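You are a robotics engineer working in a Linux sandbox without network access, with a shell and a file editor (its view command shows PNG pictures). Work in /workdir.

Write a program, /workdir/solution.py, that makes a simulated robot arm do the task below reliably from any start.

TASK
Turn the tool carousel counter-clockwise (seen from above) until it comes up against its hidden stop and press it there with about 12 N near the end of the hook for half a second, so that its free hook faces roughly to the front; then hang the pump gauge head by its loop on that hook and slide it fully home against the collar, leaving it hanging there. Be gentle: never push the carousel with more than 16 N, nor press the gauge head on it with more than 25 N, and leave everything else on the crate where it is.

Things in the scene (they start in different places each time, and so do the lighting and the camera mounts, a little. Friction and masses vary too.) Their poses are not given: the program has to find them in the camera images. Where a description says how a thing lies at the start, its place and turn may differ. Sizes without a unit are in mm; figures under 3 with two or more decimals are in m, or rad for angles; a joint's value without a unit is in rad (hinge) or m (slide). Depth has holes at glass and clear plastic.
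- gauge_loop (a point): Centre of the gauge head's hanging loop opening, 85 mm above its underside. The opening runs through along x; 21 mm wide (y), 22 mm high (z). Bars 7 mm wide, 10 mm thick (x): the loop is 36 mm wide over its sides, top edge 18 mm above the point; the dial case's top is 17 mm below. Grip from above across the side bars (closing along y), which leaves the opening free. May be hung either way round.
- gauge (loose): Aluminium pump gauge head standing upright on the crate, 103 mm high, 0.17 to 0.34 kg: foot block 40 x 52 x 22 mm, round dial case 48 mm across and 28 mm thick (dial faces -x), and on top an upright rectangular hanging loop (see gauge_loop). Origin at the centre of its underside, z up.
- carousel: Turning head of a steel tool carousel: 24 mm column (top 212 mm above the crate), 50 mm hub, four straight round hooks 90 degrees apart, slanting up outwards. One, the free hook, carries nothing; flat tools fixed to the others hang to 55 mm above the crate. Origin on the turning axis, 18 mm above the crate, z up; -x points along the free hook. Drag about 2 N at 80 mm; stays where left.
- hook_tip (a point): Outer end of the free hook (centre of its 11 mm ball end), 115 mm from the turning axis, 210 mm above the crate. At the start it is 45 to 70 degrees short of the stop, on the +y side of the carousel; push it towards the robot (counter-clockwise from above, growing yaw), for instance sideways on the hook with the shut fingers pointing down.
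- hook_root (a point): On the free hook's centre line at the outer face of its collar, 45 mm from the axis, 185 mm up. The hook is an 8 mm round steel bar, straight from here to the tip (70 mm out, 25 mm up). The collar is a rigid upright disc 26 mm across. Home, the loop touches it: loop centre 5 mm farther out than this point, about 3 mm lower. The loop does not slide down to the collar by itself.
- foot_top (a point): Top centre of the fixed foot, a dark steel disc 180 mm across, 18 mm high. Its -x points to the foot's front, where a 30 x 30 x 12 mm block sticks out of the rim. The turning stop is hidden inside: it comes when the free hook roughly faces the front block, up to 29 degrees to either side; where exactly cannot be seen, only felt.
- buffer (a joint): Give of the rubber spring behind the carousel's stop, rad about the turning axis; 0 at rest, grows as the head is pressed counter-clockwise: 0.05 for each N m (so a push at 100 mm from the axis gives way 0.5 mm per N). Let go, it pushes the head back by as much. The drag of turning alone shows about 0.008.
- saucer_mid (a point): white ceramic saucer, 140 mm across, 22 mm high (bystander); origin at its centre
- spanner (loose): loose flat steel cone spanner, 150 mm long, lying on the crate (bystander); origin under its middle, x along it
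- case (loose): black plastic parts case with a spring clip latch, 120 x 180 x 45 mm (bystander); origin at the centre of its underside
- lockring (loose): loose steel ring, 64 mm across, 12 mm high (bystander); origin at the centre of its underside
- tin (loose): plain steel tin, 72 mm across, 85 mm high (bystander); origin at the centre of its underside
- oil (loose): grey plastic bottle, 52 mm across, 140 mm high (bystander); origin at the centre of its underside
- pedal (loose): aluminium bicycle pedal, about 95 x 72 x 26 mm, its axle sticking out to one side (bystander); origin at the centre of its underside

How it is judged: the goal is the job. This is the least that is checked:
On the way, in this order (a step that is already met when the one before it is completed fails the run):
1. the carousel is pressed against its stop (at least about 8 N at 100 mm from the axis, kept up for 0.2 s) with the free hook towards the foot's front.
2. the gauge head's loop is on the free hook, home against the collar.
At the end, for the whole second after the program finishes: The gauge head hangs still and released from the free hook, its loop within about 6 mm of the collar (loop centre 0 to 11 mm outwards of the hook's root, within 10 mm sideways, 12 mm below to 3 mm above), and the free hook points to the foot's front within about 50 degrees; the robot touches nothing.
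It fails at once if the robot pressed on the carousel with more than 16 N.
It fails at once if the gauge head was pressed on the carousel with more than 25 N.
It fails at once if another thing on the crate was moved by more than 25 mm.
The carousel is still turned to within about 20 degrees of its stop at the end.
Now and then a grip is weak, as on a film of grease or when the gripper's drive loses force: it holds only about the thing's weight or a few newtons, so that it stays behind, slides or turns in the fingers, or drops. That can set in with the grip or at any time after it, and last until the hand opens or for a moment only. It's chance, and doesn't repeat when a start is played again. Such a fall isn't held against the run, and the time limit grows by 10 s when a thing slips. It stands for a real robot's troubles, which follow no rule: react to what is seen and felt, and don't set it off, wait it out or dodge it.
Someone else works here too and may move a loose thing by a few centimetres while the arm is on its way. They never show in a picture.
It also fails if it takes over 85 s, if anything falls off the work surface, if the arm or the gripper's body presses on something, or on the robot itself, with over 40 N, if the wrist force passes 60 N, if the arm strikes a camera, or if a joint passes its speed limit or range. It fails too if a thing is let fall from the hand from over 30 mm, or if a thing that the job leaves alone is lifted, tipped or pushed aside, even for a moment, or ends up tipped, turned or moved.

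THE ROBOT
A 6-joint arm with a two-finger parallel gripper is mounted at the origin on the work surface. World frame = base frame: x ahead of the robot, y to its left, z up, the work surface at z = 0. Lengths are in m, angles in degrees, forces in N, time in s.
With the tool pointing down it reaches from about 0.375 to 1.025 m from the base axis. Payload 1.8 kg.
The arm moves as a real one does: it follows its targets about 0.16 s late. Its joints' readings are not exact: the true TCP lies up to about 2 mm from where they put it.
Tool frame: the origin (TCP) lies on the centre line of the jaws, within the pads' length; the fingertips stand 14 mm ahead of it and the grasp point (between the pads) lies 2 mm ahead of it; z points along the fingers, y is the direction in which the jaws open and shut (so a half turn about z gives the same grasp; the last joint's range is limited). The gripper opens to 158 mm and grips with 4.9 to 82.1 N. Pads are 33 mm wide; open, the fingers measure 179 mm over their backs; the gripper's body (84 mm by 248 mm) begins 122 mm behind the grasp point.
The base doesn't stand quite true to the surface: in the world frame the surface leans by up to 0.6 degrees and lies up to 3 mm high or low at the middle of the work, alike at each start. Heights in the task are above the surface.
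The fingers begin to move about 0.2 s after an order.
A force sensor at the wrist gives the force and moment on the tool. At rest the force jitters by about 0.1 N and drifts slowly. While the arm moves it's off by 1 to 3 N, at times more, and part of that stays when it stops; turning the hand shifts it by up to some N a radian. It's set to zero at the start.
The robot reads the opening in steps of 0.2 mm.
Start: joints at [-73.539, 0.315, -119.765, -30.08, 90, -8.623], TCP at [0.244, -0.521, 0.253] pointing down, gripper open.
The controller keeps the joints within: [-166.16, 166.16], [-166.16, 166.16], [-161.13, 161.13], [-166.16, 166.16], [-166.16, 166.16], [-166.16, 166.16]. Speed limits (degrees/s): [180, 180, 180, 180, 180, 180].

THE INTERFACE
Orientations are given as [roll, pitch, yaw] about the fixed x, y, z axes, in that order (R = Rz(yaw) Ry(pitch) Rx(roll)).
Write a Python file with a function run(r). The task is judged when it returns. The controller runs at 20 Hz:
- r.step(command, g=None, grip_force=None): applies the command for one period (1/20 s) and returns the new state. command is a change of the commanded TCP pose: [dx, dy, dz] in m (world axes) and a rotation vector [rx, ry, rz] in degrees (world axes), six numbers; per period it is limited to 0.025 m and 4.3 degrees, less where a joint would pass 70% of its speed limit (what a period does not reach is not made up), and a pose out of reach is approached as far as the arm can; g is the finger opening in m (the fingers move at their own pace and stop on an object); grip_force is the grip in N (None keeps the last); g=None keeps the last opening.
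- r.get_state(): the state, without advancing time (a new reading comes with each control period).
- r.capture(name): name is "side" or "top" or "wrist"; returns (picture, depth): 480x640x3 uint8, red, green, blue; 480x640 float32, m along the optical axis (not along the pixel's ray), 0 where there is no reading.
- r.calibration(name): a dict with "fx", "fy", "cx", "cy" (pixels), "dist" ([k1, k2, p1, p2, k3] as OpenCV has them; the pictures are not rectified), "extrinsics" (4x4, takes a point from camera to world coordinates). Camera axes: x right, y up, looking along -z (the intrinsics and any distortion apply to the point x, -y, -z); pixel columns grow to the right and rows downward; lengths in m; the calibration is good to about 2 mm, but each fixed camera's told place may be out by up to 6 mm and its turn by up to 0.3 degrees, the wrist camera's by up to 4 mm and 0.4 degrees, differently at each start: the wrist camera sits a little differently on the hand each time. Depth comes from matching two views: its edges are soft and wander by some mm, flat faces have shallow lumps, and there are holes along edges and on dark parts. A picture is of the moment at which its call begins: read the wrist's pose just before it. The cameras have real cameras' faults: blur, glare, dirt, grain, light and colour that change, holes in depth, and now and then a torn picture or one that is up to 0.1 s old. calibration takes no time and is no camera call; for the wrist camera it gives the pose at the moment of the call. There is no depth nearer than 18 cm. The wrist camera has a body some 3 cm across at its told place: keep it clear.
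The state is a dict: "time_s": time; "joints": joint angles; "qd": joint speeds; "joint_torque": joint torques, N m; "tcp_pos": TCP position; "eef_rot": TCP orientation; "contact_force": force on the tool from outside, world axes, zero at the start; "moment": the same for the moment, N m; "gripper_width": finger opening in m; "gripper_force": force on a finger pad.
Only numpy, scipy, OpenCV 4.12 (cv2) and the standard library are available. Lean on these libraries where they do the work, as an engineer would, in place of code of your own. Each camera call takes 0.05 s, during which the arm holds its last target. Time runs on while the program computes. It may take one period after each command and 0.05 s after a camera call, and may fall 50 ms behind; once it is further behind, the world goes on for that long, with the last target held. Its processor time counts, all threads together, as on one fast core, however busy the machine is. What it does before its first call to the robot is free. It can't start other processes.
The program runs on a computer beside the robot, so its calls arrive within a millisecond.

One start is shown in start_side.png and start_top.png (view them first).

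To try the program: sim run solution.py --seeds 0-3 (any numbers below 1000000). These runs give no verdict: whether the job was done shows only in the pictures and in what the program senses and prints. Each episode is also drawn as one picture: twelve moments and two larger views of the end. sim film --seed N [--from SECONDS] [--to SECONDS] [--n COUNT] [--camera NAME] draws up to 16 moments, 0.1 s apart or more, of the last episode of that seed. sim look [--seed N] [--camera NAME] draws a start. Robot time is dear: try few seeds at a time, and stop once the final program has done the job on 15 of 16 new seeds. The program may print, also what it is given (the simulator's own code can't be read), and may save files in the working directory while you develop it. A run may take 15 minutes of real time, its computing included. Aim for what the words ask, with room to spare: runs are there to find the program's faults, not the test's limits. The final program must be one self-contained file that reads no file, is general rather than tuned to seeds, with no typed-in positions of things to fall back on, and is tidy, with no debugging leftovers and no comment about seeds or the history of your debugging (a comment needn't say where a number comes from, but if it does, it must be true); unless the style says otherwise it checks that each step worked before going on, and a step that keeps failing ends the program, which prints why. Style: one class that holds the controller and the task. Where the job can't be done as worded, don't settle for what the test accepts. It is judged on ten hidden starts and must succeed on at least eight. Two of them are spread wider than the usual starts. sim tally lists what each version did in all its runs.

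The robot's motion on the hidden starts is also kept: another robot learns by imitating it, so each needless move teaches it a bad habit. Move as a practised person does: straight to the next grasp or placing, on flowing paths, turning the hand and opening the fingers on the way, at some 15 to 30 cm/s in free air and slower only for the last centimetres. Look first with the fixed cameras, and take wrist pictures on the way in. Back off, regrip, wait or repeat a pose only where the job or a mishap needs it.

View /workdir/start_side.png

View /workdir/start_top.png

```bash
cd /workdir; ls -la; sim --help; sim run --help; nproc; python3 -V
```

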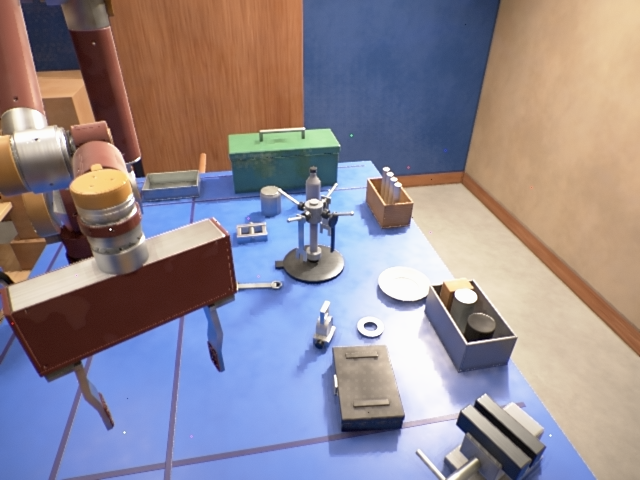

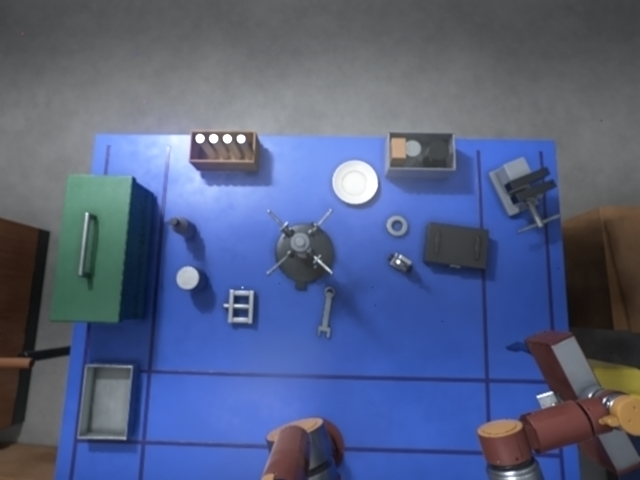

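```text
total 692
drwxr-xr-x  3 agent agent   4096 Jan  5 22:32 .
drwxr-xr-x 23 root  root    4096 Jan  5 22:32 ..
drwxr-xr-x  2 agent agent   4096 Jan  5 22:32 pics
-rw-r--r--  1 agent agent 372144 Jan  1  1970 start_side.png
-rw-r--r--  1 agent agent 320558 Jan  1  1970 start_top.png
usage: sim [-h] {run,look,film,tally} ...

positional arguments:
  {run,look,film,tally}

options:
  -h, --help            show this help message and exit
usage: sim run [-h] [--seeds SEEDS] [--film] program

positional arguments:
  program

options:
  -h, --help     show this help message and exit
  --seeds SEEDS
  --film
4
Python 3.13.15
```

```bash
cd /workdir; mkdir -p d; cat > grab.py <<'E'
import numpy as np, pickle, time, os
def run(r):
    out={'state':r.get_state()}
    for n in ('top','side','wrist'):
        out[n]=[(r.calibration(n),)+tuple(r.capture(n)) for _ in range(3)]
    k=0
    tag=int(abs(out['top'][0][0]['extrinsics'][0][3])*1e6)
    pickle.dump(out,open(f'd/g_{tag}.pkl','wb'))
    print(tag,out['state'])
    for n in ('top','side','wrist'): print(n,out[n][0][0])
E
time sim run grab.py --seeds 0-7; ls d pics; sim look --help; sim film --help; python3 -c "import matplotlib"
```

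```text
seed 0: ran (1.75 s)
  peaks (forces smoothed over 0.04 s; joint_speed as a share of its limit): {'wrist_N': 0.25, 'joint_speed': 0.0}
  printed:
    396227 {'time_s': 0.0, 'joints': array([ -73.53665586,    0.60317832, -119.77975519,  -29.70164307,
             90.00425838,   -8.62353046]), 'qd': array([-0.16233209, -0.01438519,  0.06078525, -0.0481184 , -0.40696905,
            0.00320659]), 'joint_torque': array([ 6.44817016e-02, -2.49385726e+01,  3.06946532e+01, -5.45955989e+00,
            9.65802130e-04,  3.54533880e-03]), 'tcp_pos': array([ 0.2431689 , -0.51851328,  0.24820423]), 'eef_rot': array([-179.89363142,    0.67294951,  -64.91252605]), 'contact_force': array([0., 0., 0.]), 'moment': array([-8.65814297e-05, -1.21822838e-03,  7.36919014e-04]), 'gripper_force': 0.0, 'gripper_width': 0.157878}
    top {'fx': 423.28, 'fy': 423.28, 'cx': 319.5, 'cy': 239.5, 'dist': array([-0.05,  0.06,  0.  ,  0.  ,  0.  ]), 'extrinsics': array([[-0.00730964,  0.9860497 , -0.1662906 ,  0.39622794],
           [-0.99995873, -0.00631063,  0.00653523, -0.01707939],
           [ 0.00539466,  0.1663315 ,  0.98605513,  1.26712555],
           [ 0.        ,  0.        ,  0.        ,  1.        ]])}
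    side {'fx': 434.11, 'fy': 433.57, 'cx': 315.58, 'cy': 241.48, 'dist': array([-0.05518,  0.06231, -0.00017,  0.00153, -0.02112]), 'extrinsics': array([[ 0.98202008,  0.09099848, -0.16539601,  0.39963877],
           [-0.18856426,  0.51437818, -0.83657552, -0.97666608],
           [ 0.008949  ,  0.85272174,  0.52228877,  0.73621677],
           [ 0.        ,  0.        ,  0.        ,  1.        ]])}
    wrist {'fx': 269.76, 'fy': 288.56, 'cx': 322.3, 'cy': 217.1, 'dist': array([0., 0., 0., 0., 0.]), 'extrinsics': array([[-9.05678758e-01,  4.11405046e-01,  1.02429851e-01,
             2.75749922e-01],
           [-4.23963950e-01, -8.78422625e-01, -2.20518166e-01,
            -5.94806612e-01],
           [-7.45588350e-04, -2.43145183e-01,  9.69989621e-01,
             4.63333369e-01],
           [ 0.00000000e+00,  0.00000000e+00,  0.00000000e+00,
             1.00000000e+00]])}
seed 1: ran (1.75 s)
  peaks (forces smoothed over 0.04 s; joint_speed as a share of its limit): {'wrist_N': 0.25, 'joint_speed': 0.0}
  printed:
    378711 {'time_s': 0.0, 'joints': array([ -73.53648945,    0.60333083, -119.77998726,  -29.70180871,
             90.00430539,   -8.62309029]), 'qd': array([-0.21859827,  0.02527854,  0.07278586, -0.01764116, -0.25039784,
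            0.07420159]), 'joint_torque': array([ 6.63785587e-02, -2.49500429e+01,  3.06989825e+01, -5.45826087e+00,
            1.06317636e-02,  8.19211985e-03]), 'tcp_pos': array([ 0.24317025, -0.5185112 ,  0.24820102]), 'eef_rot': array([-179.89355729,    0.67315974,  -64.91279946]), 'contact_force': array([0., 0., 0.]), 'moment': array([0.01411996, 0.00941276, 0.00532056]), 'gripper_force': 0.0, 'gripper_width': 0.157878}
    top {'fx': 423.28, 'fy': 423.28, 'cx': 319.5, 'cy': 239.5, 'dist': array([-0.05,  0.06,  0.  ,  0.  ,  0.  ]), 'extrinsics': array([[-1.98859378e-02,  9.84411679e-01, -1.74751812e-01,
             3.78711915e-01],
           [-9.99802036e-01, -1.96955074e-02,  2.82408291e-03,
            -6.43071947e-03],
           [-6.61765388e-04,  1.74773377e-01,  9.84608465e-01,
             1.28813823e+00],
           [ 0.00000000e+00,  0.00000000e+00,  0.00000000e+00,
             1.00000000e+00]])}
    side {'fx': 434.11, 'fy': 433.57, 'cx': 315.58, 'cy': 241.48, 'dist': array([-0.05518,  0.06231, -0.00017,  0.00153, -0.02112]), 'extrinsics': array([[ 0.97817041,  0.12891543, -0.16298303,  0.39919862],
           [-0.20659077,  0.51864223, -0.82965685, -0.9622851 ],
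           [-0.02242569,  0.84521657,  0.53395322,  0.75058296],
           [ 0.        ,  0.        ,  0.        ,  1.        ]])}
    wrist {'fx': 269.76, 'fy': 288.56, 'cx': 322.3, 'cy': 217.1, 'dist': array([0., 0., 0., 0., 0.]), 'extrinsics': array([[-9.05678758e-01,  4.11405046e-01,  1.02429851e-01,
             2.75741967e-01],
           [-4.23963950e-01, -8.78422625e-01, -2.20518166e-01,
            -5.94809383e-01],
           [-7.45588350e-04, -2.43145183e-01,  9.69989621e-01,
             4.63333990e-01],
           [ 0.00000000e+00,  0.00000000e+00,  0.00000000e+00,
             1.00000000e+00]])}
seed 2: ran (1.75 s)
  peaks (forces smoothed over 0.04 s; joint_speed as a share of its limit): {'wrist_N': 0.25, 'joint_speed': 0.0}
  printed:
    390138 {'time_s': 0.0, 'joints': array([ -73.53626546,    0.60333652, -119.77988024,  -29.70165859,
             90.00412434,   -8.62295679]), 'qd': array([-0.22874484, -0.02552199,  0.1940084 ,  0.01510207, -0.28982317,
           -0.05662189]), 'joint_torque': array([ 6.45131250e-02, -2.49577533e+01,  3.06943113e+01, -5.45973427e+00,
            1.75950724e-03, -6.25442691e-03]), 'tcp_pos': array([ 0.24317145, -0.51851068,  0.24820149]), 'eef_rot': array([-179.89373054,    0.67323538,  -64.91270885]), 'contact_force': array([0., 0., 0.]), 'moment': array([-0.00021676,  0.00205132,  0.00154689]), 'gripper_force': 0.0, 'gripper_width': 0.157878}
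    top {'fx': 423.28, 'fy': 423.28, 'cx': 319.5, 'cy': 239.5, 'dist': array([-0.05,  0.06,  0.  ,  0.  ,  0.  ]), 'extrinsics': array([[ 0.01440294,  0.98529823, -0.17023497,  0.3901388 ],
           [-0.99941382,  0.019474  ,  0.02815639,  0.0105437 ],
           [ 0.03105759,  0.16972965,  0.98500115,  1.29339168],
           [ 0.        ,  0.        ,  0.        ,  1.        ]])}
    side {'fx': 434.11, 'fy': 433.57, 'cx': 315.58, 'cy': 241.48, 'dist': array([-0.05518,  0.06231, -0.00017,  0.00153, -0.02112]), 'extrinsics': array([[ 0.97893111,  0.1018844 , -0.17695608,  0.39546172],
           [-0.20376437,  0.54341347, -0.8143598 , -0.95827516],
           [ 0.01318976,  0.83325948,  0.55272476,  0.77232347],
           [ 0.        ,  0.        ,  0.        ,  1.        ]])}
    wrist {'fx': 269.76, 'fy': 288.56, 'cx': 322.3, 'cy': 217.1, 'dist': array([0., 0., 0., 0., 0.]), 'extrinsics': array([[-9.05678758e-01,  4.11405046e-01,  1.02429851e-01,
             2.75737439e-01],
           [-4.23963950e-01, -8.78422625e-01, -2.20518166e-01,
            -5.94815324e-01],
           [-7.45588350e-04, -2.43145183e-01,  9.69989621e-01,
             4.63333265e-01],
           [ 0.00000000e+00,  0.00000000e+00,  0.00000000e+00,
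             1.00000000e+00]])}
seed 3: ran (1.75 s)
  peaks (forces smoothed over 0.04 s; joint_speed as a share of its limit): {'wrist_N': 0.25, 'joint_speed': 0.0}
  printed:
    403168 {'time_s': 0.0, 'joints': array([ -73.53642686,    0.60330658, -119.78004645,  -29.7016775 ,
             90.00452937,   -8.62317798]), 'qd': array([-0.2421445 ,  0.05158896,  0.15117123,  0.03129871, -0.35519879,
           -0.03751441]), 'joint_torque': array([ 5.71920286e-02, -2.49707077e+01,  3.06923407e+01, -5.44992079e+00,
            5.88720654e-03, -1.20793386e-03]), 'tcp_pos': array([ 0.24317158, -0.51850949,  0.24820023]), 'eef_rot': array([-179.8933099 ,    0.67329027,  -64.91264895]), 'contact_force': array([0., 0., 0.]), 'moment': array([-0.01111586,  0.00174105,  0.0084739 ]), 'gripper_force': 0.0, 'gripper_width': 0.157878}
    top {'fx': 423.28, 'fy': 423.28, 'cx': 319.5, 'cy': 239.5, 'dist': array([-0.05,  0.06,  0.  ,  0.  ,  0.  ]), 'extrinsics': array([[ 0.02321023,  0.98985348, -0.14018332,  0.40316807],
           [-0.99972503,  0.0225126 , -0.00656048, -0.00625114],
           [-0.00333802,  0.14029705,  0.99010383,  1.29436899],
           [ 0.        ,  0.        ,  0.        ,  1.        ]])}
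    side {'fx': 434.11, 'fy': 433.57, 'cx': 315.58, 'cy': 241.48, 'dist': array([-0.05518,  0.06231, -0.00017,  0.00153, -0.02112]), 'extrinsics': array([[ 0.97977804,  0.09596465, -0.17557274,  0.3791849 ],
           [-0.19977358,  0.51830989, -0.83153194, -0.95280939],
           [ 0.01120341,  0.84979153,  0.52699985,  0.73681627],
           [ 0.        ,  0.        ,  0.        ,  1.        ]])}
    wrist {'fx': 269.76, 'fy': 288.56, 'cx': 322.3, 'cy': 217.1, 'dist': array([0., 0., 0., 0., 0.]), 'extrinsics': array([[-9.05678758e-01,  4.11405046e-01,  1.02429851e-01,
             2.75745655e-01],
           [-4.23963950e-01, -8.78422625e-01, -2.20518166e-01,
            -5.94807128e-01],
           [-7.45588350e-04, -2.43145183e-01,  9.69989621e-01,
             4.63333941e-01],
           [ 0.00000000e+00,  0.00000000e+00,  0.00000000e+00,
             1.00000000e+00]])}
seed 4: ran (1.75 s)
  peaks (forces smoothed over 0.04 s; joint_speed as a share of its limit): {'wrist_N': 0.25, 'joint_speed': 0.0}
  printed:
    379766 {'time_s': 0.0, 'joints': array([ -73.53645023,    0.60333783, -119.77992723,  -29.70154407,
             90.00434011,   -8.62318932]), 'qd': array([-0.21191227,  0.03020273,  0.11912349, -0.05057378, -0.37667923,
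            0.02256122]), 'joint_torque': array([ 6.29876491e-02, -2.49645402e+01,  3.06923015e+01, -5.45626547e+00,
           -6.06320338e-03, -4.74019061e-03]), 'tcp_pos': array([ 0.24317054, -0.51851019,  0.24820063]), 'eef_rot': array([-179.89349007,    0.67336358,  -64.91266085]), 'contact_force': array([0., 0., 0.]), 'moment': array([ 0.00197187, -0.00368805,  0.01725825]), 'gripper_force': 0.0, 'gripper_width': 0.157878}
    top {'fx': 423.28, 'fy': 423.28, 'cx': 319.5, 'cy': 239.5, 'dist': array([-0.05,  0.06,  0.  ,  0.  ,  0.  ]), 'extrinsics': array([[ 0.01184514,  0.9842584 , -0.17633804,  0.37976636],
           [-0.99987975,  0.00989367, -0.01194178, -0.01952127],
           [-0.01000917,  0.17645829,  0.98425723,  1.29157498],
           [ 0.        ,  0.        ,  0.        ,  1.        ]])}
    side {'fx': 434.11, 'fy': 433.57, 'cx': 315.58, 'cy': 241.48, 'dist': array([-0.05518,  0.06231, -0.00017,  0.00153, -0.02112]), 'extrinsics': array([[ 0.98897315,  0.0776805 , -0.12608666,  0.41482488],
           [-0.14808411,  0.528998  , -0.8356029 , -0.98937541],
           [ 0.00178954,  0.84506027,  0.53466806,  0.76523132],
           [ 0.        ,  0.        ,  0.        ,  1.        ]])}
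    wrist {'fx': 269.76, 'fy': 288.56, 'cx': 322.3, 'cy': 217.1, 'dist': array([0., 0., 0., 0., 0.]), 'extrinsics': array([[-9.05678758e-01,  4.11405046e-01,  1.02429851e-01,
             2.75740385e-01],
           [-4.23963950e-01, -8.78422625e-01, -2.20518166e-01,
            -5.94809660e-01],
           [-7.45588350e-04, -2.43145183e-01,  9.69989621e-01,
             4.63334176e-01],
           [ 0.00000000e+00,  0.00000000e+00,  0.00000000e+00,
             1.00000000e+00]])}
seed 5: ran (1.75 s)
  peaks (forces smoothed over 0.04 s; joint_speed as a share of its limit): {'wrist_N': 0.25, 'joint_speed': 0.0}
  printed:
    388669 {'time_s': 0.0, 'joints': array([ -73.53641432,    0.60316138, -119.7799705 ,  -29.70193128,
             90.00437172,   -8.62339842]), 'qd': array([-0.1809102 ,  0.09680677,  0.10259891, -0.08687633, -0.31404813,
            0.00192729]), 'joint_torque': array([ 6.38528710e-02, -2.49805720e+01,  3.06835402e+01, -5.45223382e+00,
           -8.41090093e-03,  4.11881805e-03]), 'tcp_pos': array([ 0.24317152, -0.51851169,  0.24820328]), 'eef_rot': array([-179.89353439,    0.67284394,  -64.91241675]), 'contact_force': array([0., 0., 0.]), 'moment': array([-0.01660918, -0.00584163, -0.001417  ]), 'gripper_force': 0.0, 'gripper_width': 0.157878}
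    top {'fx': 423.28, 'fy': 423.28, 'cx': 319.5, 'cy': 239.5, 'dist': array([-0.05,  0.06,  0.  ,  0.  ,  0.  ]), 'extrinsics': array([[-0.01608247,  0.98665051, -0.16205593,  0.38866946],
           [-0.99966547, -0.01258313,  0.02259681,  0.00537997],
           [ 0.02025598,  0.16236513,  0.98652281,  1.27916189],
           [ 0.        ,  0.        ,  0.        ,  1.        ]])}
    side {'fx': 434.11, 'fy': 433.57, 'cx': 315.58, 'cy': 241.48, 'dist': array([-0.05518,  0.06231, -0.00017,  0.00153, -0.02112]), 'extrinsics': array([[ 0.97692824,  0.12787373, -0.17105418,  0.38222116],
           [-0.21257047,  0.50488873, -0.83660096, -0.96557638],
           [-0.02061596,  0.85366017,  0.52042223,  0.75603191],
           [ 0.        ,  0.        ,  0.        ,  1.        ]])}
    wrist {'fx': 269.76, 'fy': 288.56, 'cx': 322.3, 'cy': 217.1, 'dist': array([0., 0., 0., 0., 0.]), 'extrinsics': array([[-9.05678758e-01,  4.11405046e-01,  1.02429851e-01,
             2.75742527e-01],
           [-4.23963950e-01, -8.78422625e-01, -2.20518166e-01,
            -5.94813091e-01],
           [-7.45588350e-04, -2.43145183e-01,  9.69989621e-01,
             4.63333000e-01],
           [ 0.00000000e+00,  0.00000000e+00,  0.00000000e+00,
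             1.00000000e+00]])}
seed 6: ran (1.75 s)
  peaks (forces smoothed over 0.04 s; joint_speed as a share of its limit): {'wrist_N': 0.25, 'joint_speed': 0.0}
  printed:
    415834 {'time_s': 0.0, 'joints': array([ -73.53667081,    0.60313405, -119.77997651,  -29.70174889,
             90.00406904,   -8.62298551]), 'qd': array([-0.24700551,  0.08108635,  0.14826104, -0.05699824, -0.36519185,
            0.02863141]), 'joint_torque': array([ 6.02676573e-02, -2.49654634e+01,  3.06937326e+01, -5.44806826e+00,
            1.01308787e-02,  3.95784971e-03]), 'tcp_pos': array([ 0.24316746, -0.5185123 ,  0.24820286]), 'eef_rot': array([-179.89381435,    0.67304933,  -64.91308581]), 'contact_force': array([0., 0., 0.]), 'moment': array([ 0.00205433, -0.01111513,  0.00766429]), 'gripper_force': 0.0, 'gripper_width': 0.157878}
    top {'fx': 423.28, 'fy': 423.28, 'cx': 319.5, 'cy': 239.5, 'dist': array([-0.05,  0.06,  0.  ,  0.  ,  0.  ]), 'extrinsics': array([[ 0.01263684,  0.98855327, -0.15034208,  0.41583491],
           [-0.99989607,  0.01353644,  0.00496176, -0.02060893],
           [ 0.00694006,  0.15026376,  0.98862159,  1.28167776],
           [ 0.        ,  0.        ,  0.        ,  1.        ]])}
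    side {'fx': 434.11, 'fy': 433.57, 'cx': 315.58, 'cy': 241.48, 'dist': array([-0.05518,  0.06231, -0.00017,  0.00153, -0.02112]), 'extrinsics': array([[ 0.98638137,  0.0598874 , -0.15318387,  0.39978447],
           [-0.1619754 ,  0.51543197, -0.84148313, -0.97605602],
           [ 0.02856163,  0.8548353 ,  0.51811277,  0.74947622],
           [ 0.        ,  0.        ,  0.        ,  1.        ]])}
    wrist {'fx': 269.76, 'fy': 288.56, 'cx': 322.3, 'cy': 217.1, 'dist': array([0., 0., 0., 0., 0.]), 'extrinsics': array([[-9.05678758e-01,  4.11405046e-01,  1.02429851e-01,
             2.75742903e-01],
           [-4.23963950e-01, -8.78422625e-01, -2.20518166e-01,
            -5.94807998e-01],
           [-7.45588350e-04, -2.43145183e-01,  9.69989621e-01,
             4.63334175e-01],
           [ 0.00000000e+00,  0.00000000e+00,  0.00000000e+00,
             1.00000000e+00]])}
seed 7: ran (1.75 s)
  peaks (forces smoothed over 0.04 s; joint_speed as a share of its limit): {'wrist_N': 0.25, 'joint_speed': 0.0}
  printed:
    375515 {'time_s': 0.0, 'joints': array([ -73.53660983,    0.60334351, -119.78001197,  -29.70199518,
             90.00434145,   -8.62334453]), 'qd': array([-0.23546537,  0.01400899,  0.14656591, -0.00692717, -0.27165751,
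           -0.04382582]), 'joint_torque': array([ 6.27605190e-02, -2.49556013e+01,  3.06866427e+01, -5.43972629e+00,
           -4.94292871e-03, -1.21181393e-02]), 'tcp_pos': array([ 0.24316955, -0.51851236,  0.24820129]), 'eef_rot': array([-179.89354101,    0.67300647,  -64.91266586]), 'contact_force': array([0., 0., 0.]), 'moment': array([ 0.01309834, -0.00456553, -0.01209375]), 'gripper_force': 0.0, 'gripper_width': 0.157878}
    top {'fx': 423.28, 'fy': 423.28, 'cx': 319.5, 'cy': 239.5, 'dist': array([-0.05,  0.06,  0.  ,  0.  ,  0.  ]), 'extrinsics': array([[ 0.02951395,  0.98346076, -0.17870049,  0.3755158 ],
           [-0.99953047,  0.0275651 , -0.01337939, -0.01591558],
           [-0.00823221,  0.17901147,  0.98381255,  1.27218717],
           [ 0.        ,  0.        ,  0.        ,  1.        ]])}
    side {'fx': 434.11, 'fy': 433.57, 'cx': 315.58, 'cy': 241.48, 'dist': array([-0.05518,  0.06231, -0.00017,  0.00153, -0.02112]), 'extrinsics': array([[ 0.97954894,  0.12658958, -0.1563936 ,  0.38118818],
           [-0.19979372,  0.52002645, -0.83045467, -0.98085152],
           [-0.0237981 ,  0.84471745,  0.53468316,  0.75665896],
           [ 0.        ,  0.        ,  0.        ,  1.        ]])}
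    wrist {'fx': 269.76, 'fy': 288.56, 'cx': 322.3, 'cy': 217.1, 'dist': array([0., 0., 0., 0., 0.]), 'extrinsics': array([[-9.05678758e-01,  4.11405046e-01,  1.02429851e-01,
             2.75733302e-01],
           [-4.23963950e-01, -8.78422625e-01, -2.20518166e-01,
            -5.94808225e-01],
           [-7.45588350e-04, -2.43145183e-01,  9.69989621e-01,
             4.63335641e-01],
           [ 0.00000000e+00,  0.00000000e+00,  0.00000000e+00,
             1.00000000e+00]])}
8 run
d:
g_375515.pkl
g_378711.pkl
g_379766.pkl
g_388669.pkl
g_390138.pkl
g_396227.pkl
g_403168.pkl
g_415834.pkl

pics:
usage: sim look [-h] [--seed SEED] [--camera CAMERA]

options:
  -h, --help       show this help message and exit
  --seed SEED
  --camera CAMERA
usage: sim film [-h] [--seed SEED] [--from START] [--to STOP] [--n N]
                [--camera CAMERA]

options:
  -h, --help       show this help message and exit
  --seed SEED
  --from START
  --to STOP
  --n N
  --camera CAMERA

real	0m14.128s
user	0m0.021s
sys	0m0.004s
Traceback (most recent call last):
  File "<string>", line 1, in <module>
    import matplotlib
ModuleNotFoundError: No module named 'matplotlib'
```

```bash
cd /workdir; i=0; for t in 396227 378711 390138 403168 379766 388669 415834 375515; do mv d/g_$t.pkl d/s$i.pkl; i=$((i+1)); done
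cat > u.py <<'E'
import numpy as np, cv2, pickle
def cloud(cal,depth):
    K=np.array([[cal['fx'],0,cal['cx']],[0,cal['fy'],cal['cy']],[0,0,1]])
    v,u=np.mgrid[:480,:640]
    n=cv2.undistortPoints(np.stack([u,v],-1).reshape(-1,1,2).astype(np.float32),K,np.array(cal['dist'])).reshape(480,640,2)
    P=np.stack([n[...,0]*depth,-n[...,1]*depth,-depth],-1)
    E=np.array(cal['extrinsics']); P=P@E[:3,:3].T+E[:3,3]
    P[depth<=0]=np.nan
    return P
def proj(cal,P):
    E=np.array(cal['extrinsics']); c=(np.asarray(P,float).reshape(-1,3)-E[:3,3])@E[:3,:3]*[1,-1,-1]
    K=np.array([[cal['fx'],0,cal['cx']],[0,cal['fy'],cal['cy']],[0,0,1]])
    return cv2.projectPoints(c,np.zeros(3),np.zeros(3),K,np.array(cal['dist']))[0].reshape(-1,2)
def hcol(z,lo=-0.01,hi=0.23):
    c=cv2.applyColorMap(np.clip(np.nan_to_num((z-lo)/(hi-lo))*255,0,255).astype(np.uint8),cv2.COLORMAP_TURBO); c[np.isnan(z)]=0; return c
E
cat > v.py <<'E'
from u import *
for cam in ('top','side'):
  rows=[]
  for s in range(4):
    o=pickle.load(open(f'd/s{s}.pkl','rb'))
    cal,im,d=o[cam][0]; P=cloud(cal,d)
    sl=np.s_[160:330,210:470] if cam=='top' else np.s_[170:380,190:450]
    rows.append(cv2.resize(np.hstack([im[sl][...,::-1],hcol(P[sl][...,2])]),None,fx=3,fy=3,interpolation=cv2.INTER_NEAREST))
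  cv2.imwrite(f'd/{cam}.png',np.vstack(rows[:3]))
cv2.imwrite('d/all.png',np.vstack([np.hstack([pickle.load(open(f'd/s{s}.pkl','rb'))['top'][0][1][100:400,60:580,::-1] for s in rr]) for rr in ((0,1,2),(3,4,5),(6,7,7))]))
o=pickle.load(open('d/s0.pkl','rb'));cal,im,d=o['wrist'][0]
cv2.imwrite('d/w.png',np.hstack([im[...,::-1],hcol(cloud(cal,d)[...,2],-.01,.4)]))
from scipy.spatial.transform import Rotation as R
s=o['state'];Rt=R.from_euler('xyz',s['eef_rot'],degrees=True).as_matrix();E=cal['extrinsics']
print(Rt.T@E[:3,:3],Rt.T@(E[:3,3]-s['tcp_pos']))
E
python3 v.py
```

View /workdir/d/top.png

View /workdir/d/side.png

View /workdir/d/all.png

View /workdir/d/w.png

```text
[[-3.25013572e-05  9.72778712e-01  2.31736005e-01]
 [ 9.99999383e-01  2.88950181e-04 -1.07270016e-03]
 [-1.11046004e-03  2.31735827e-01 -9.72778121e-01]] [ 0.08037794  0.00243994 -0.21609298]
```

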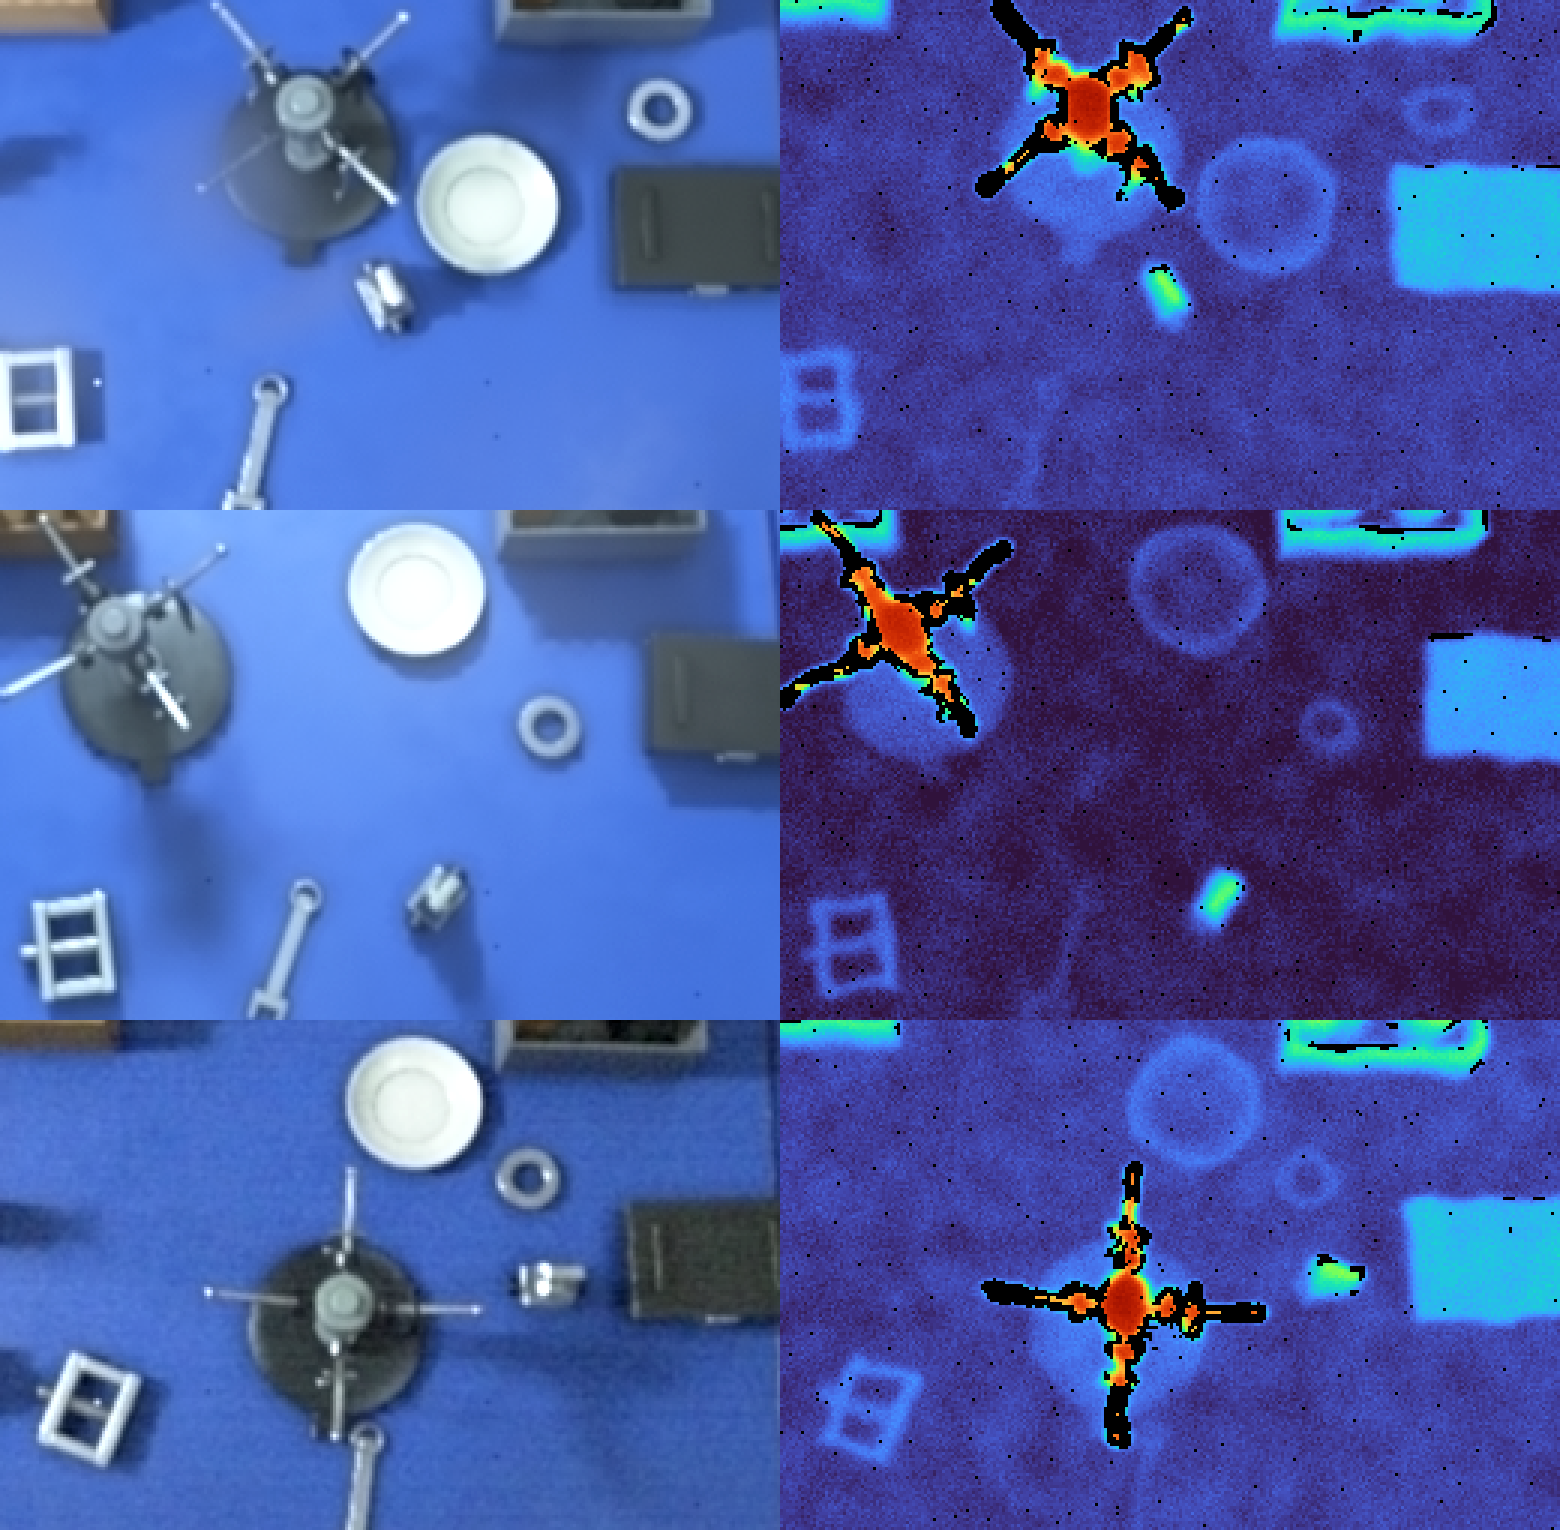

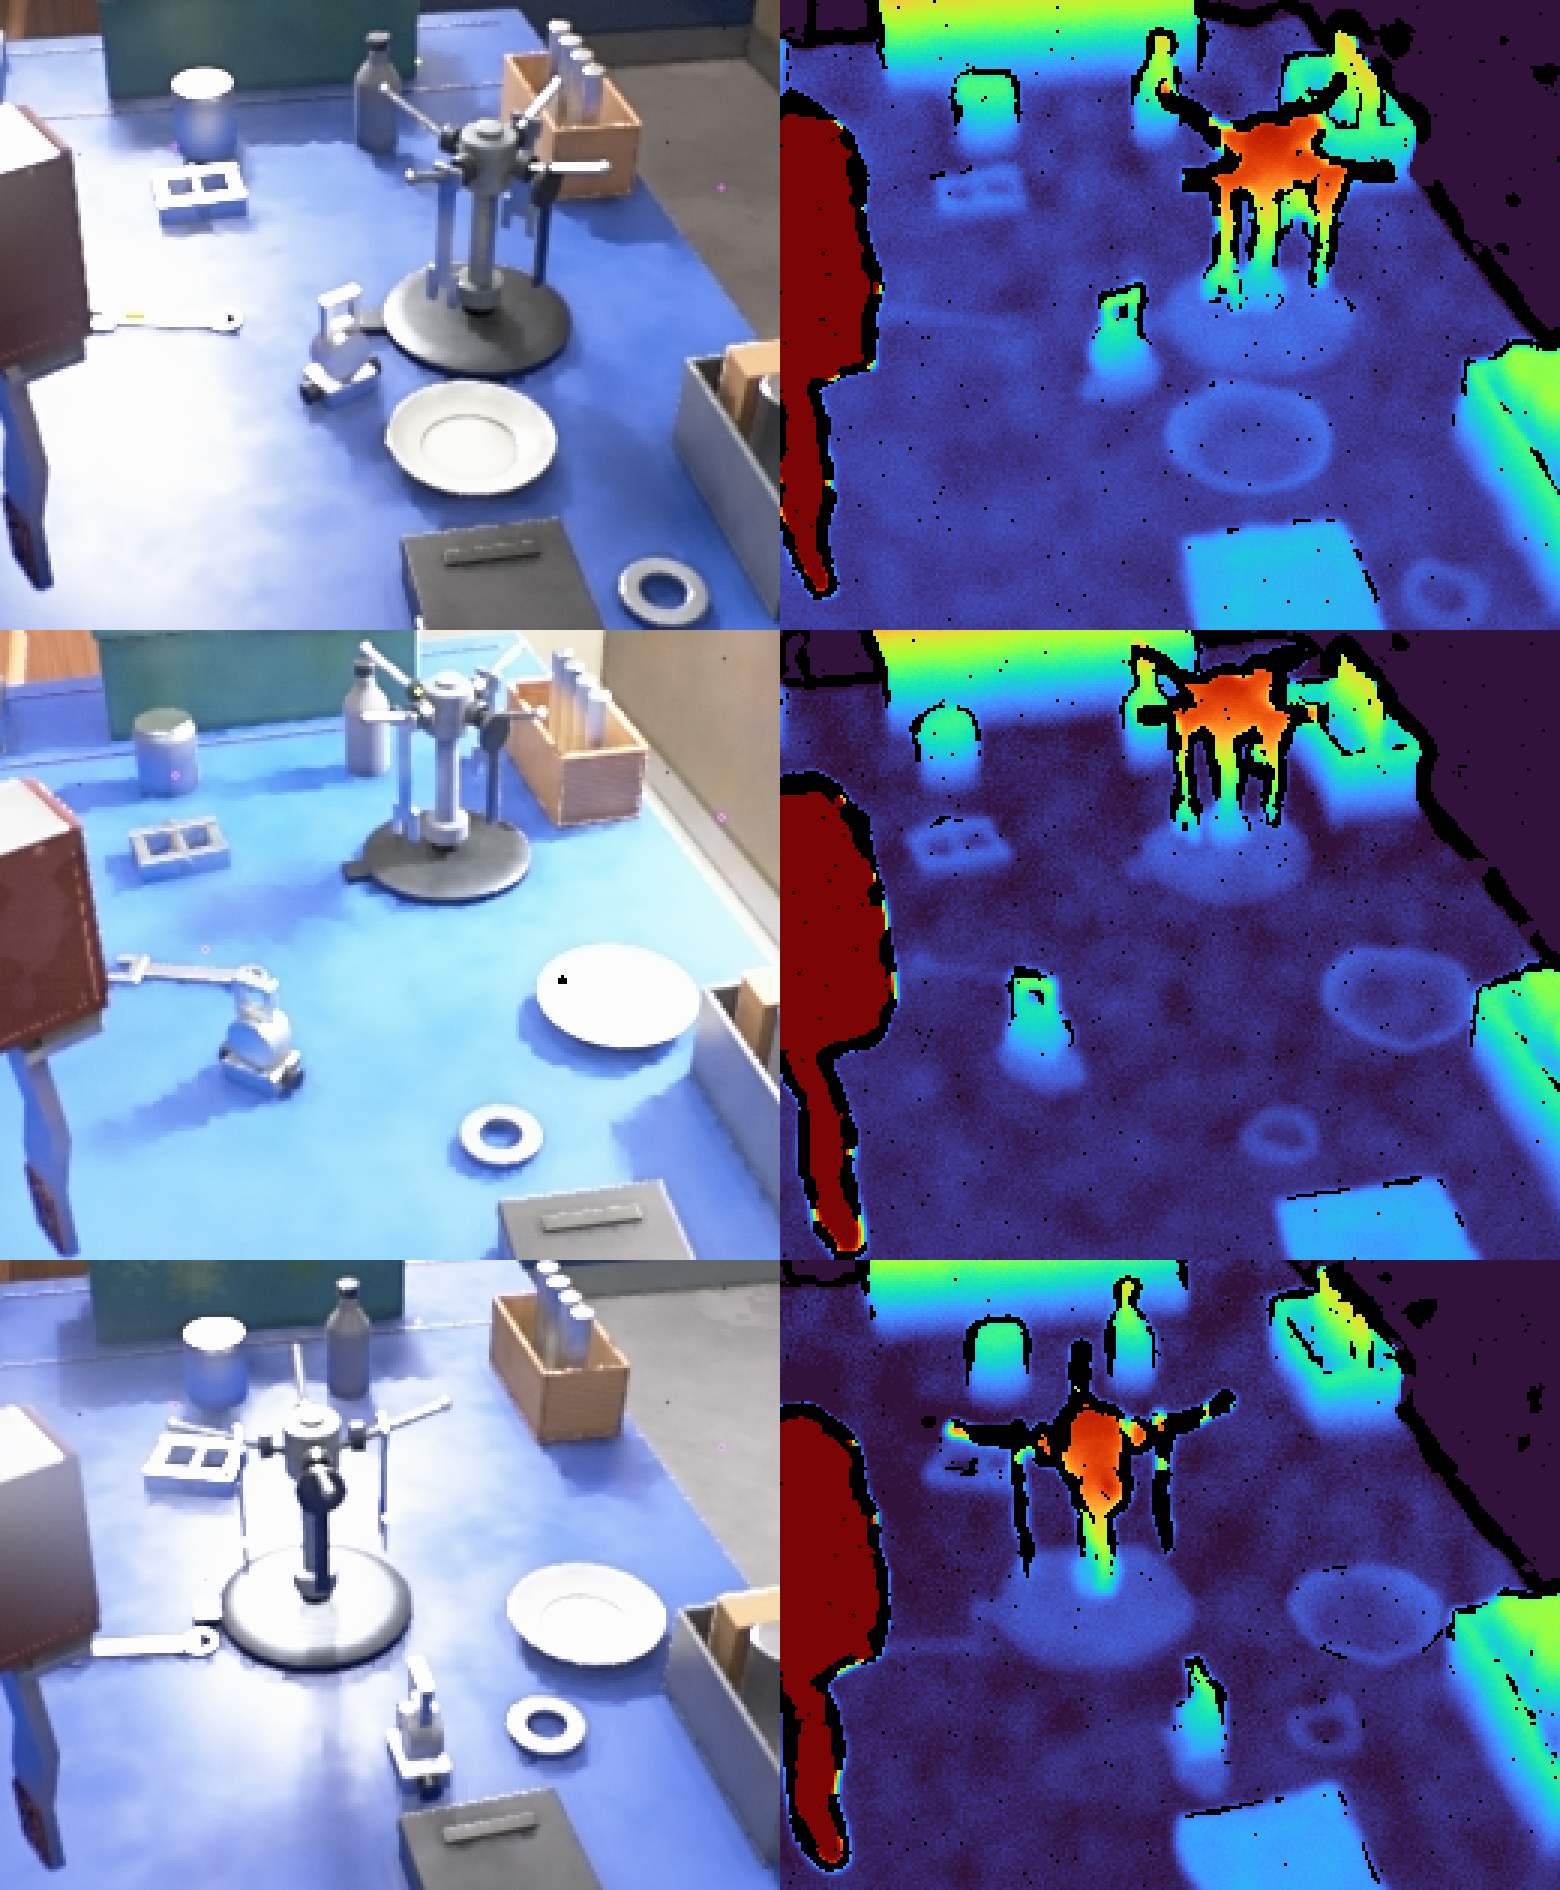

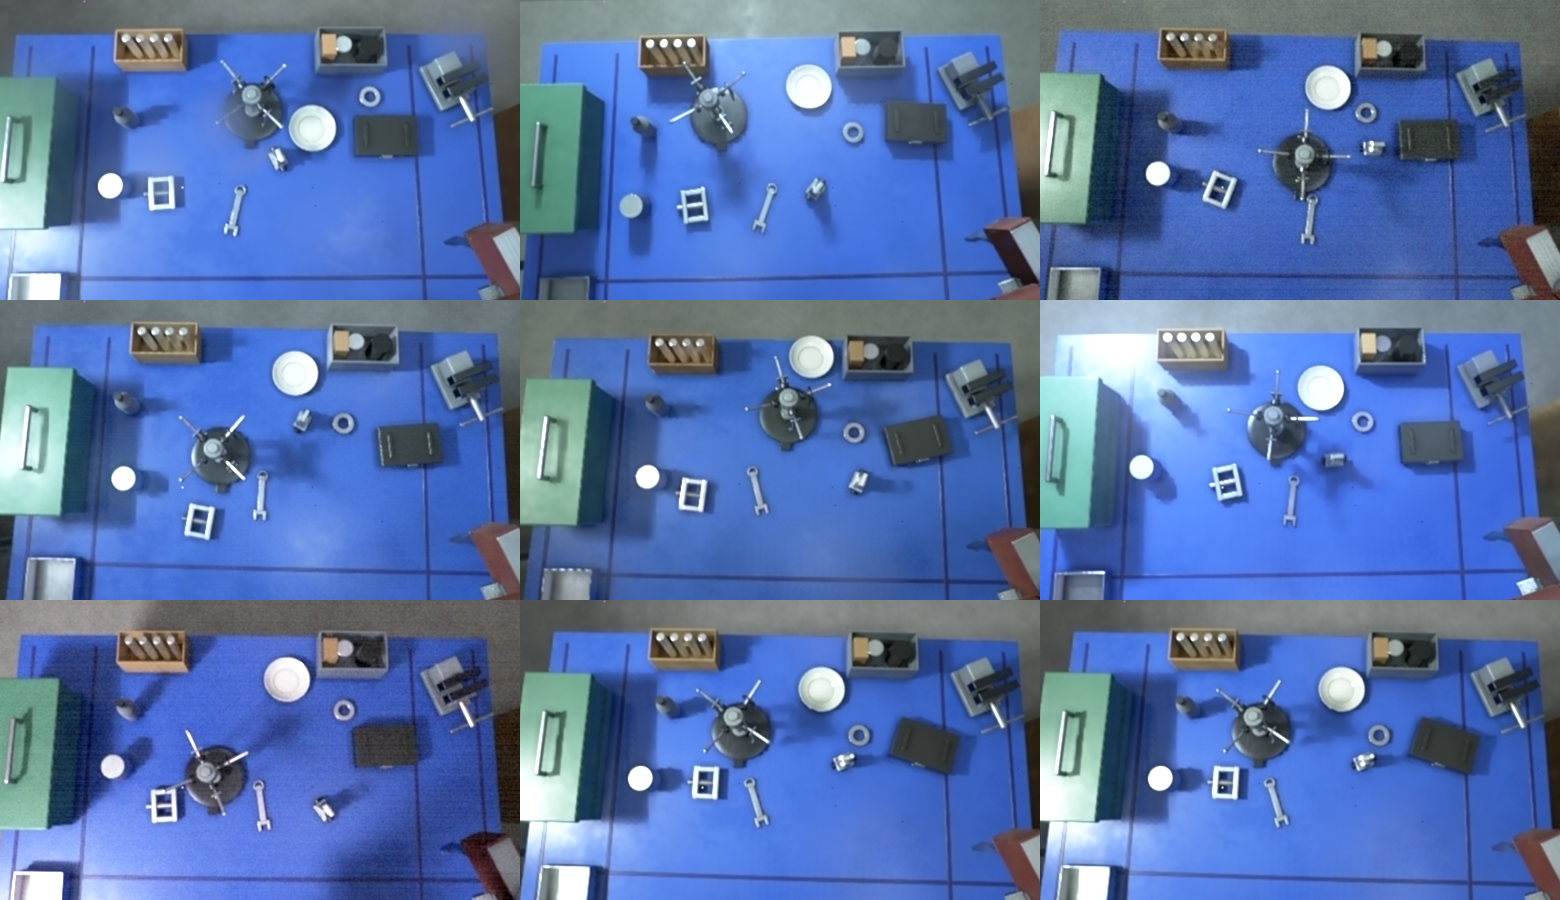

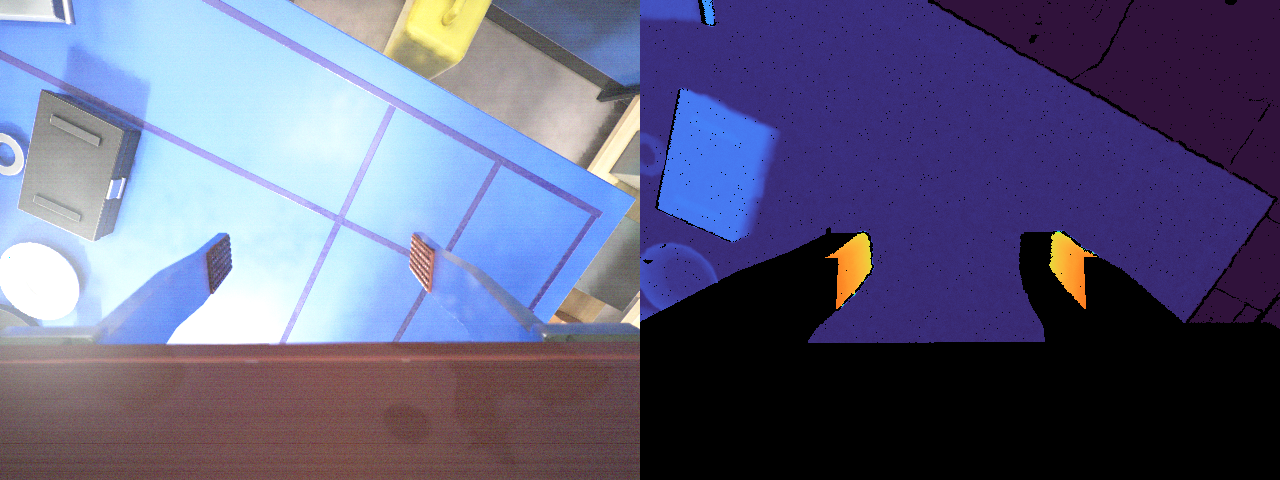

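```bash
cd /workdir; cat > c.py <<'E'
from u import *
from scipy import ndimage as ni
def plane(P):
    p=P[::4,::4].reshape(-1,3); p=p[(p[:,0]>.3)&(p[:,0]<.9)&(abs(p[:,1])<.45)&(abs(p[:,2])<.03)]
    A=np.c_[p[:,:2],np.ones(len(p))]; c=np.array([0,0,np.median(p[:,2])])
    for t in (.012,.006,.004,.004):
        k=abs(A@c-p[:,2])<t; c=np.linalg.lstsq(A[k],p[k,2],rcond=None)[0]
    return c
def coarse(cal,d):
    P=cloud(cal,d);c=plane(P);H=P[...,2]-P[...,:2]@c[:2]-c[2]
    ws=(P[...,0]>.33)&(P[...,0]<1)&(abs(P[...,1])<.45)
    m=ws&(H>.195)&(H<.23); dt=ni.distance_transform_edt(ni.binary_closing(m)); v,u=np.unravel_index(np.argmax(dt*m),m.shape); ax=P[v,u,:2]
    for _ in range(3): ax=P[m&(np.linalg.norm(P[...,:2]-ax,axis=-1)<.03)][:,:2].mean(0)
    occ=ni.gaussian_filter((~(H<.15)).astype(float),1)
    th=np.radians(np.arange(360));r=np.linspace(.05,.115,14)
    X=ax[0]+np.outer(np.cos(th),r);Y=ax[1]+np.outer(np.sin(th),r);Z=.185+(r-.045)*25/70+X*c[0]+Y*c[1]+c[2]
    uv=proj(cal,np.stack([X,Y,Z],-1));sc=ni.map_coordinates(occ,uv.T[::-1],order=1).reshape(4,90,-1).mean((0,2))
    a=np.argmax(ni.gaussian_filter1d(sc,1.5,mode='wrap'))
    L,n=ni.label(ws&(H>.055));G=[]
    for i in range(1,n+1):
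        k=L==i
        if k.sum()<15: continue
        rc=cv2.minAreaRect((P[k][:,:2]*1000).astype(np.float32))
        if H[k].max()<.12 and max(rc[1])<65:
            q=P[k][:,:2];w,V=np.linalg.eigh(np.cov(q.T));G.append((q.mean(0),np.round(rc[1]),H[k].max(),np.degrees(np.arctan(V[1,0]/V[0,0]))))
    return c,ax,a,G
if __name__=='__main__':
  np.set_printoptions(precision=4,suppress=True)
  for s in range(8):
    o=pickle.load(open(f'd/s{s}.pkl','rb'))
    for cam in('top','side'):
        cal,im,d=o[cam][0]; c,ax,a,G=coarse(cal,d);print(s,cam,c[:2],round(c@[.65,0,1],4),ax,a,G)
  o=pickle.load(open(f'd/s3.pkl','rb'))
  cv2.imwrite('d/f.png',np.vstack([cv2.resize(o['side'][0][1][270:460,30:270,::-1],None,fx=5,fy=5,interpolation=cv2.INTER_CUBIC),cv2.resize(o['wrist'][0][1][200:350,120:520,::-1],None,fx=3,fy=3,interpolation=cv2.INTER_CUBIC)]))
E
python3 c.py
```

View /workdir/d/f.png

```text
0 top [ 0.0016 -0.0028] 0.0043 [ 0.6912 -0.0063] 41 [(array([ 0.548 , -0.0781]), array([42., 22.]), np.float64(0.09737579186793976), np.float64(-55.642525481855685))]
0 side [-0.0034 -0.0006] 0.0035 [ 0.6852 -0.02  ] 42 []
1 top [-0.0014  0.0028] -0.0056 [0.6852 0.1741] 34 [(array([0.6684, 0.1791]), array([41.,  5.]), np.float64(0.11285930519295116), np.float64(-30.472527781625804)), (array([ 0.4512, -0.113 ]), array([24., 44.]), np.float64(0.09950343186262618), np.float64(55.7479178536661))]
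1 side [-0.0007 -0.0021] -0.0029 [0.6897 0.1547] 31 []
2 top [ 0.004  -0.0042] 0.0061 [ 0.5379 -0.0335] 87 [(array([ 0.587 , -0.2433]), array([23., 38.]), np.float64(0.09704703219679368), np.float64(-9.607351229000294))]
2 side [ 0.0052 -0.0005] -0.0036 [ 0.5392 -0.0433] 85 [(array([ 0.5878, -0.2472]), array([26., 60.]), np.float64(0.10143039177605039), np.float64(5.395609469606485))]
3 top [ 0.0007 -0.0079] 0.0044 [0.5315 0.12  ] 47 [(array([ 0.6432, -0.1257]), array([24., 39.]), np.float64(0.09661750299398916), np.float64(63.868652194316084))]
3 side [ 0.0021 -0.009 ] -0.0042 [0.5326 0.1143] 46 [(array([0.4955, 0.093 ]), array([58., 32.]), np.float64(0.11279770333519117), np.float64(-4.953109643196971)), (array([ 0.6451, -0.1239]), array([59., 41.]), np.float64(0.0969274708430459), np.float64(11.987767176278329))]
4 top [-0.0006 -0.0041] -0.0074 [ 0.6891 -0.027 ] 18 [(array([ 0.6827, -0.0234]), array([20.,  2.]), np.float64(0.10315158326526541), np.float64(-52.909250947523326)), (array([ 0.4812, -0.2392]), array([21., 47.]), np.float64(0.09985686378360731), np.float64(61.62188958103271))]
4 side [-0.0019  0.    ] 0.0012 [ 0.6904 -0.0462] 20 [(array([ 0.4852, -0.2456]), array([57., 36.]), np.float64(0.0973472518693718), np.float64(16.08086018636313))]
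5 top [ 0.0017 -0.003 ] -0.0046 [0.6303 0.0468] 83 [(array([ 0.5339, -0.1272]), array([47., 24.]), np.float64(0.10093798971842191), np.float64(0.9923409199606705))]
5 side [ 0.0022 -0.0019] 0.0063 [0.6246 0.0324] 83 [(array([0.505 , 0.4063]), array([63., 60.]), np.float64(0.09179327299481647), np.float64(-86.92726323235219))]
6 top [ 0.0016 -0.0085] 0.0015 [0.4956 0.1061] 26 [(array([ 0.4035, -0.213 ]), array([37., 24.]), np.float64(0.09725716253923626), np.float64(-70.10109516503373))]
6 side [ 0.0061 -0.0062] 0.005 [0.4968 0.0994] 26 [(array([0.4436, 0.1055]), array([59., 12.]), np.float64(0.10726713784890694), np.float64(-7.500506920335065)), (array([ 0.4045, -0.2178]), array([57., 39.]), np.float64(0.09771775060671287), np.float64(-34.99040020945687))]
7 top [ 0.0063 -0.0042] -0.0007 [0.6258 0.12  ] 55 [(array([ 0.5391, -0.1854]), array([22., 43.]), np.float64(0.09890980977222344), np.float64(30.061066079703483))]
7 side [ 0.0001 -0.0022] 0.0026 [0.624  0.1113] 55 []
```

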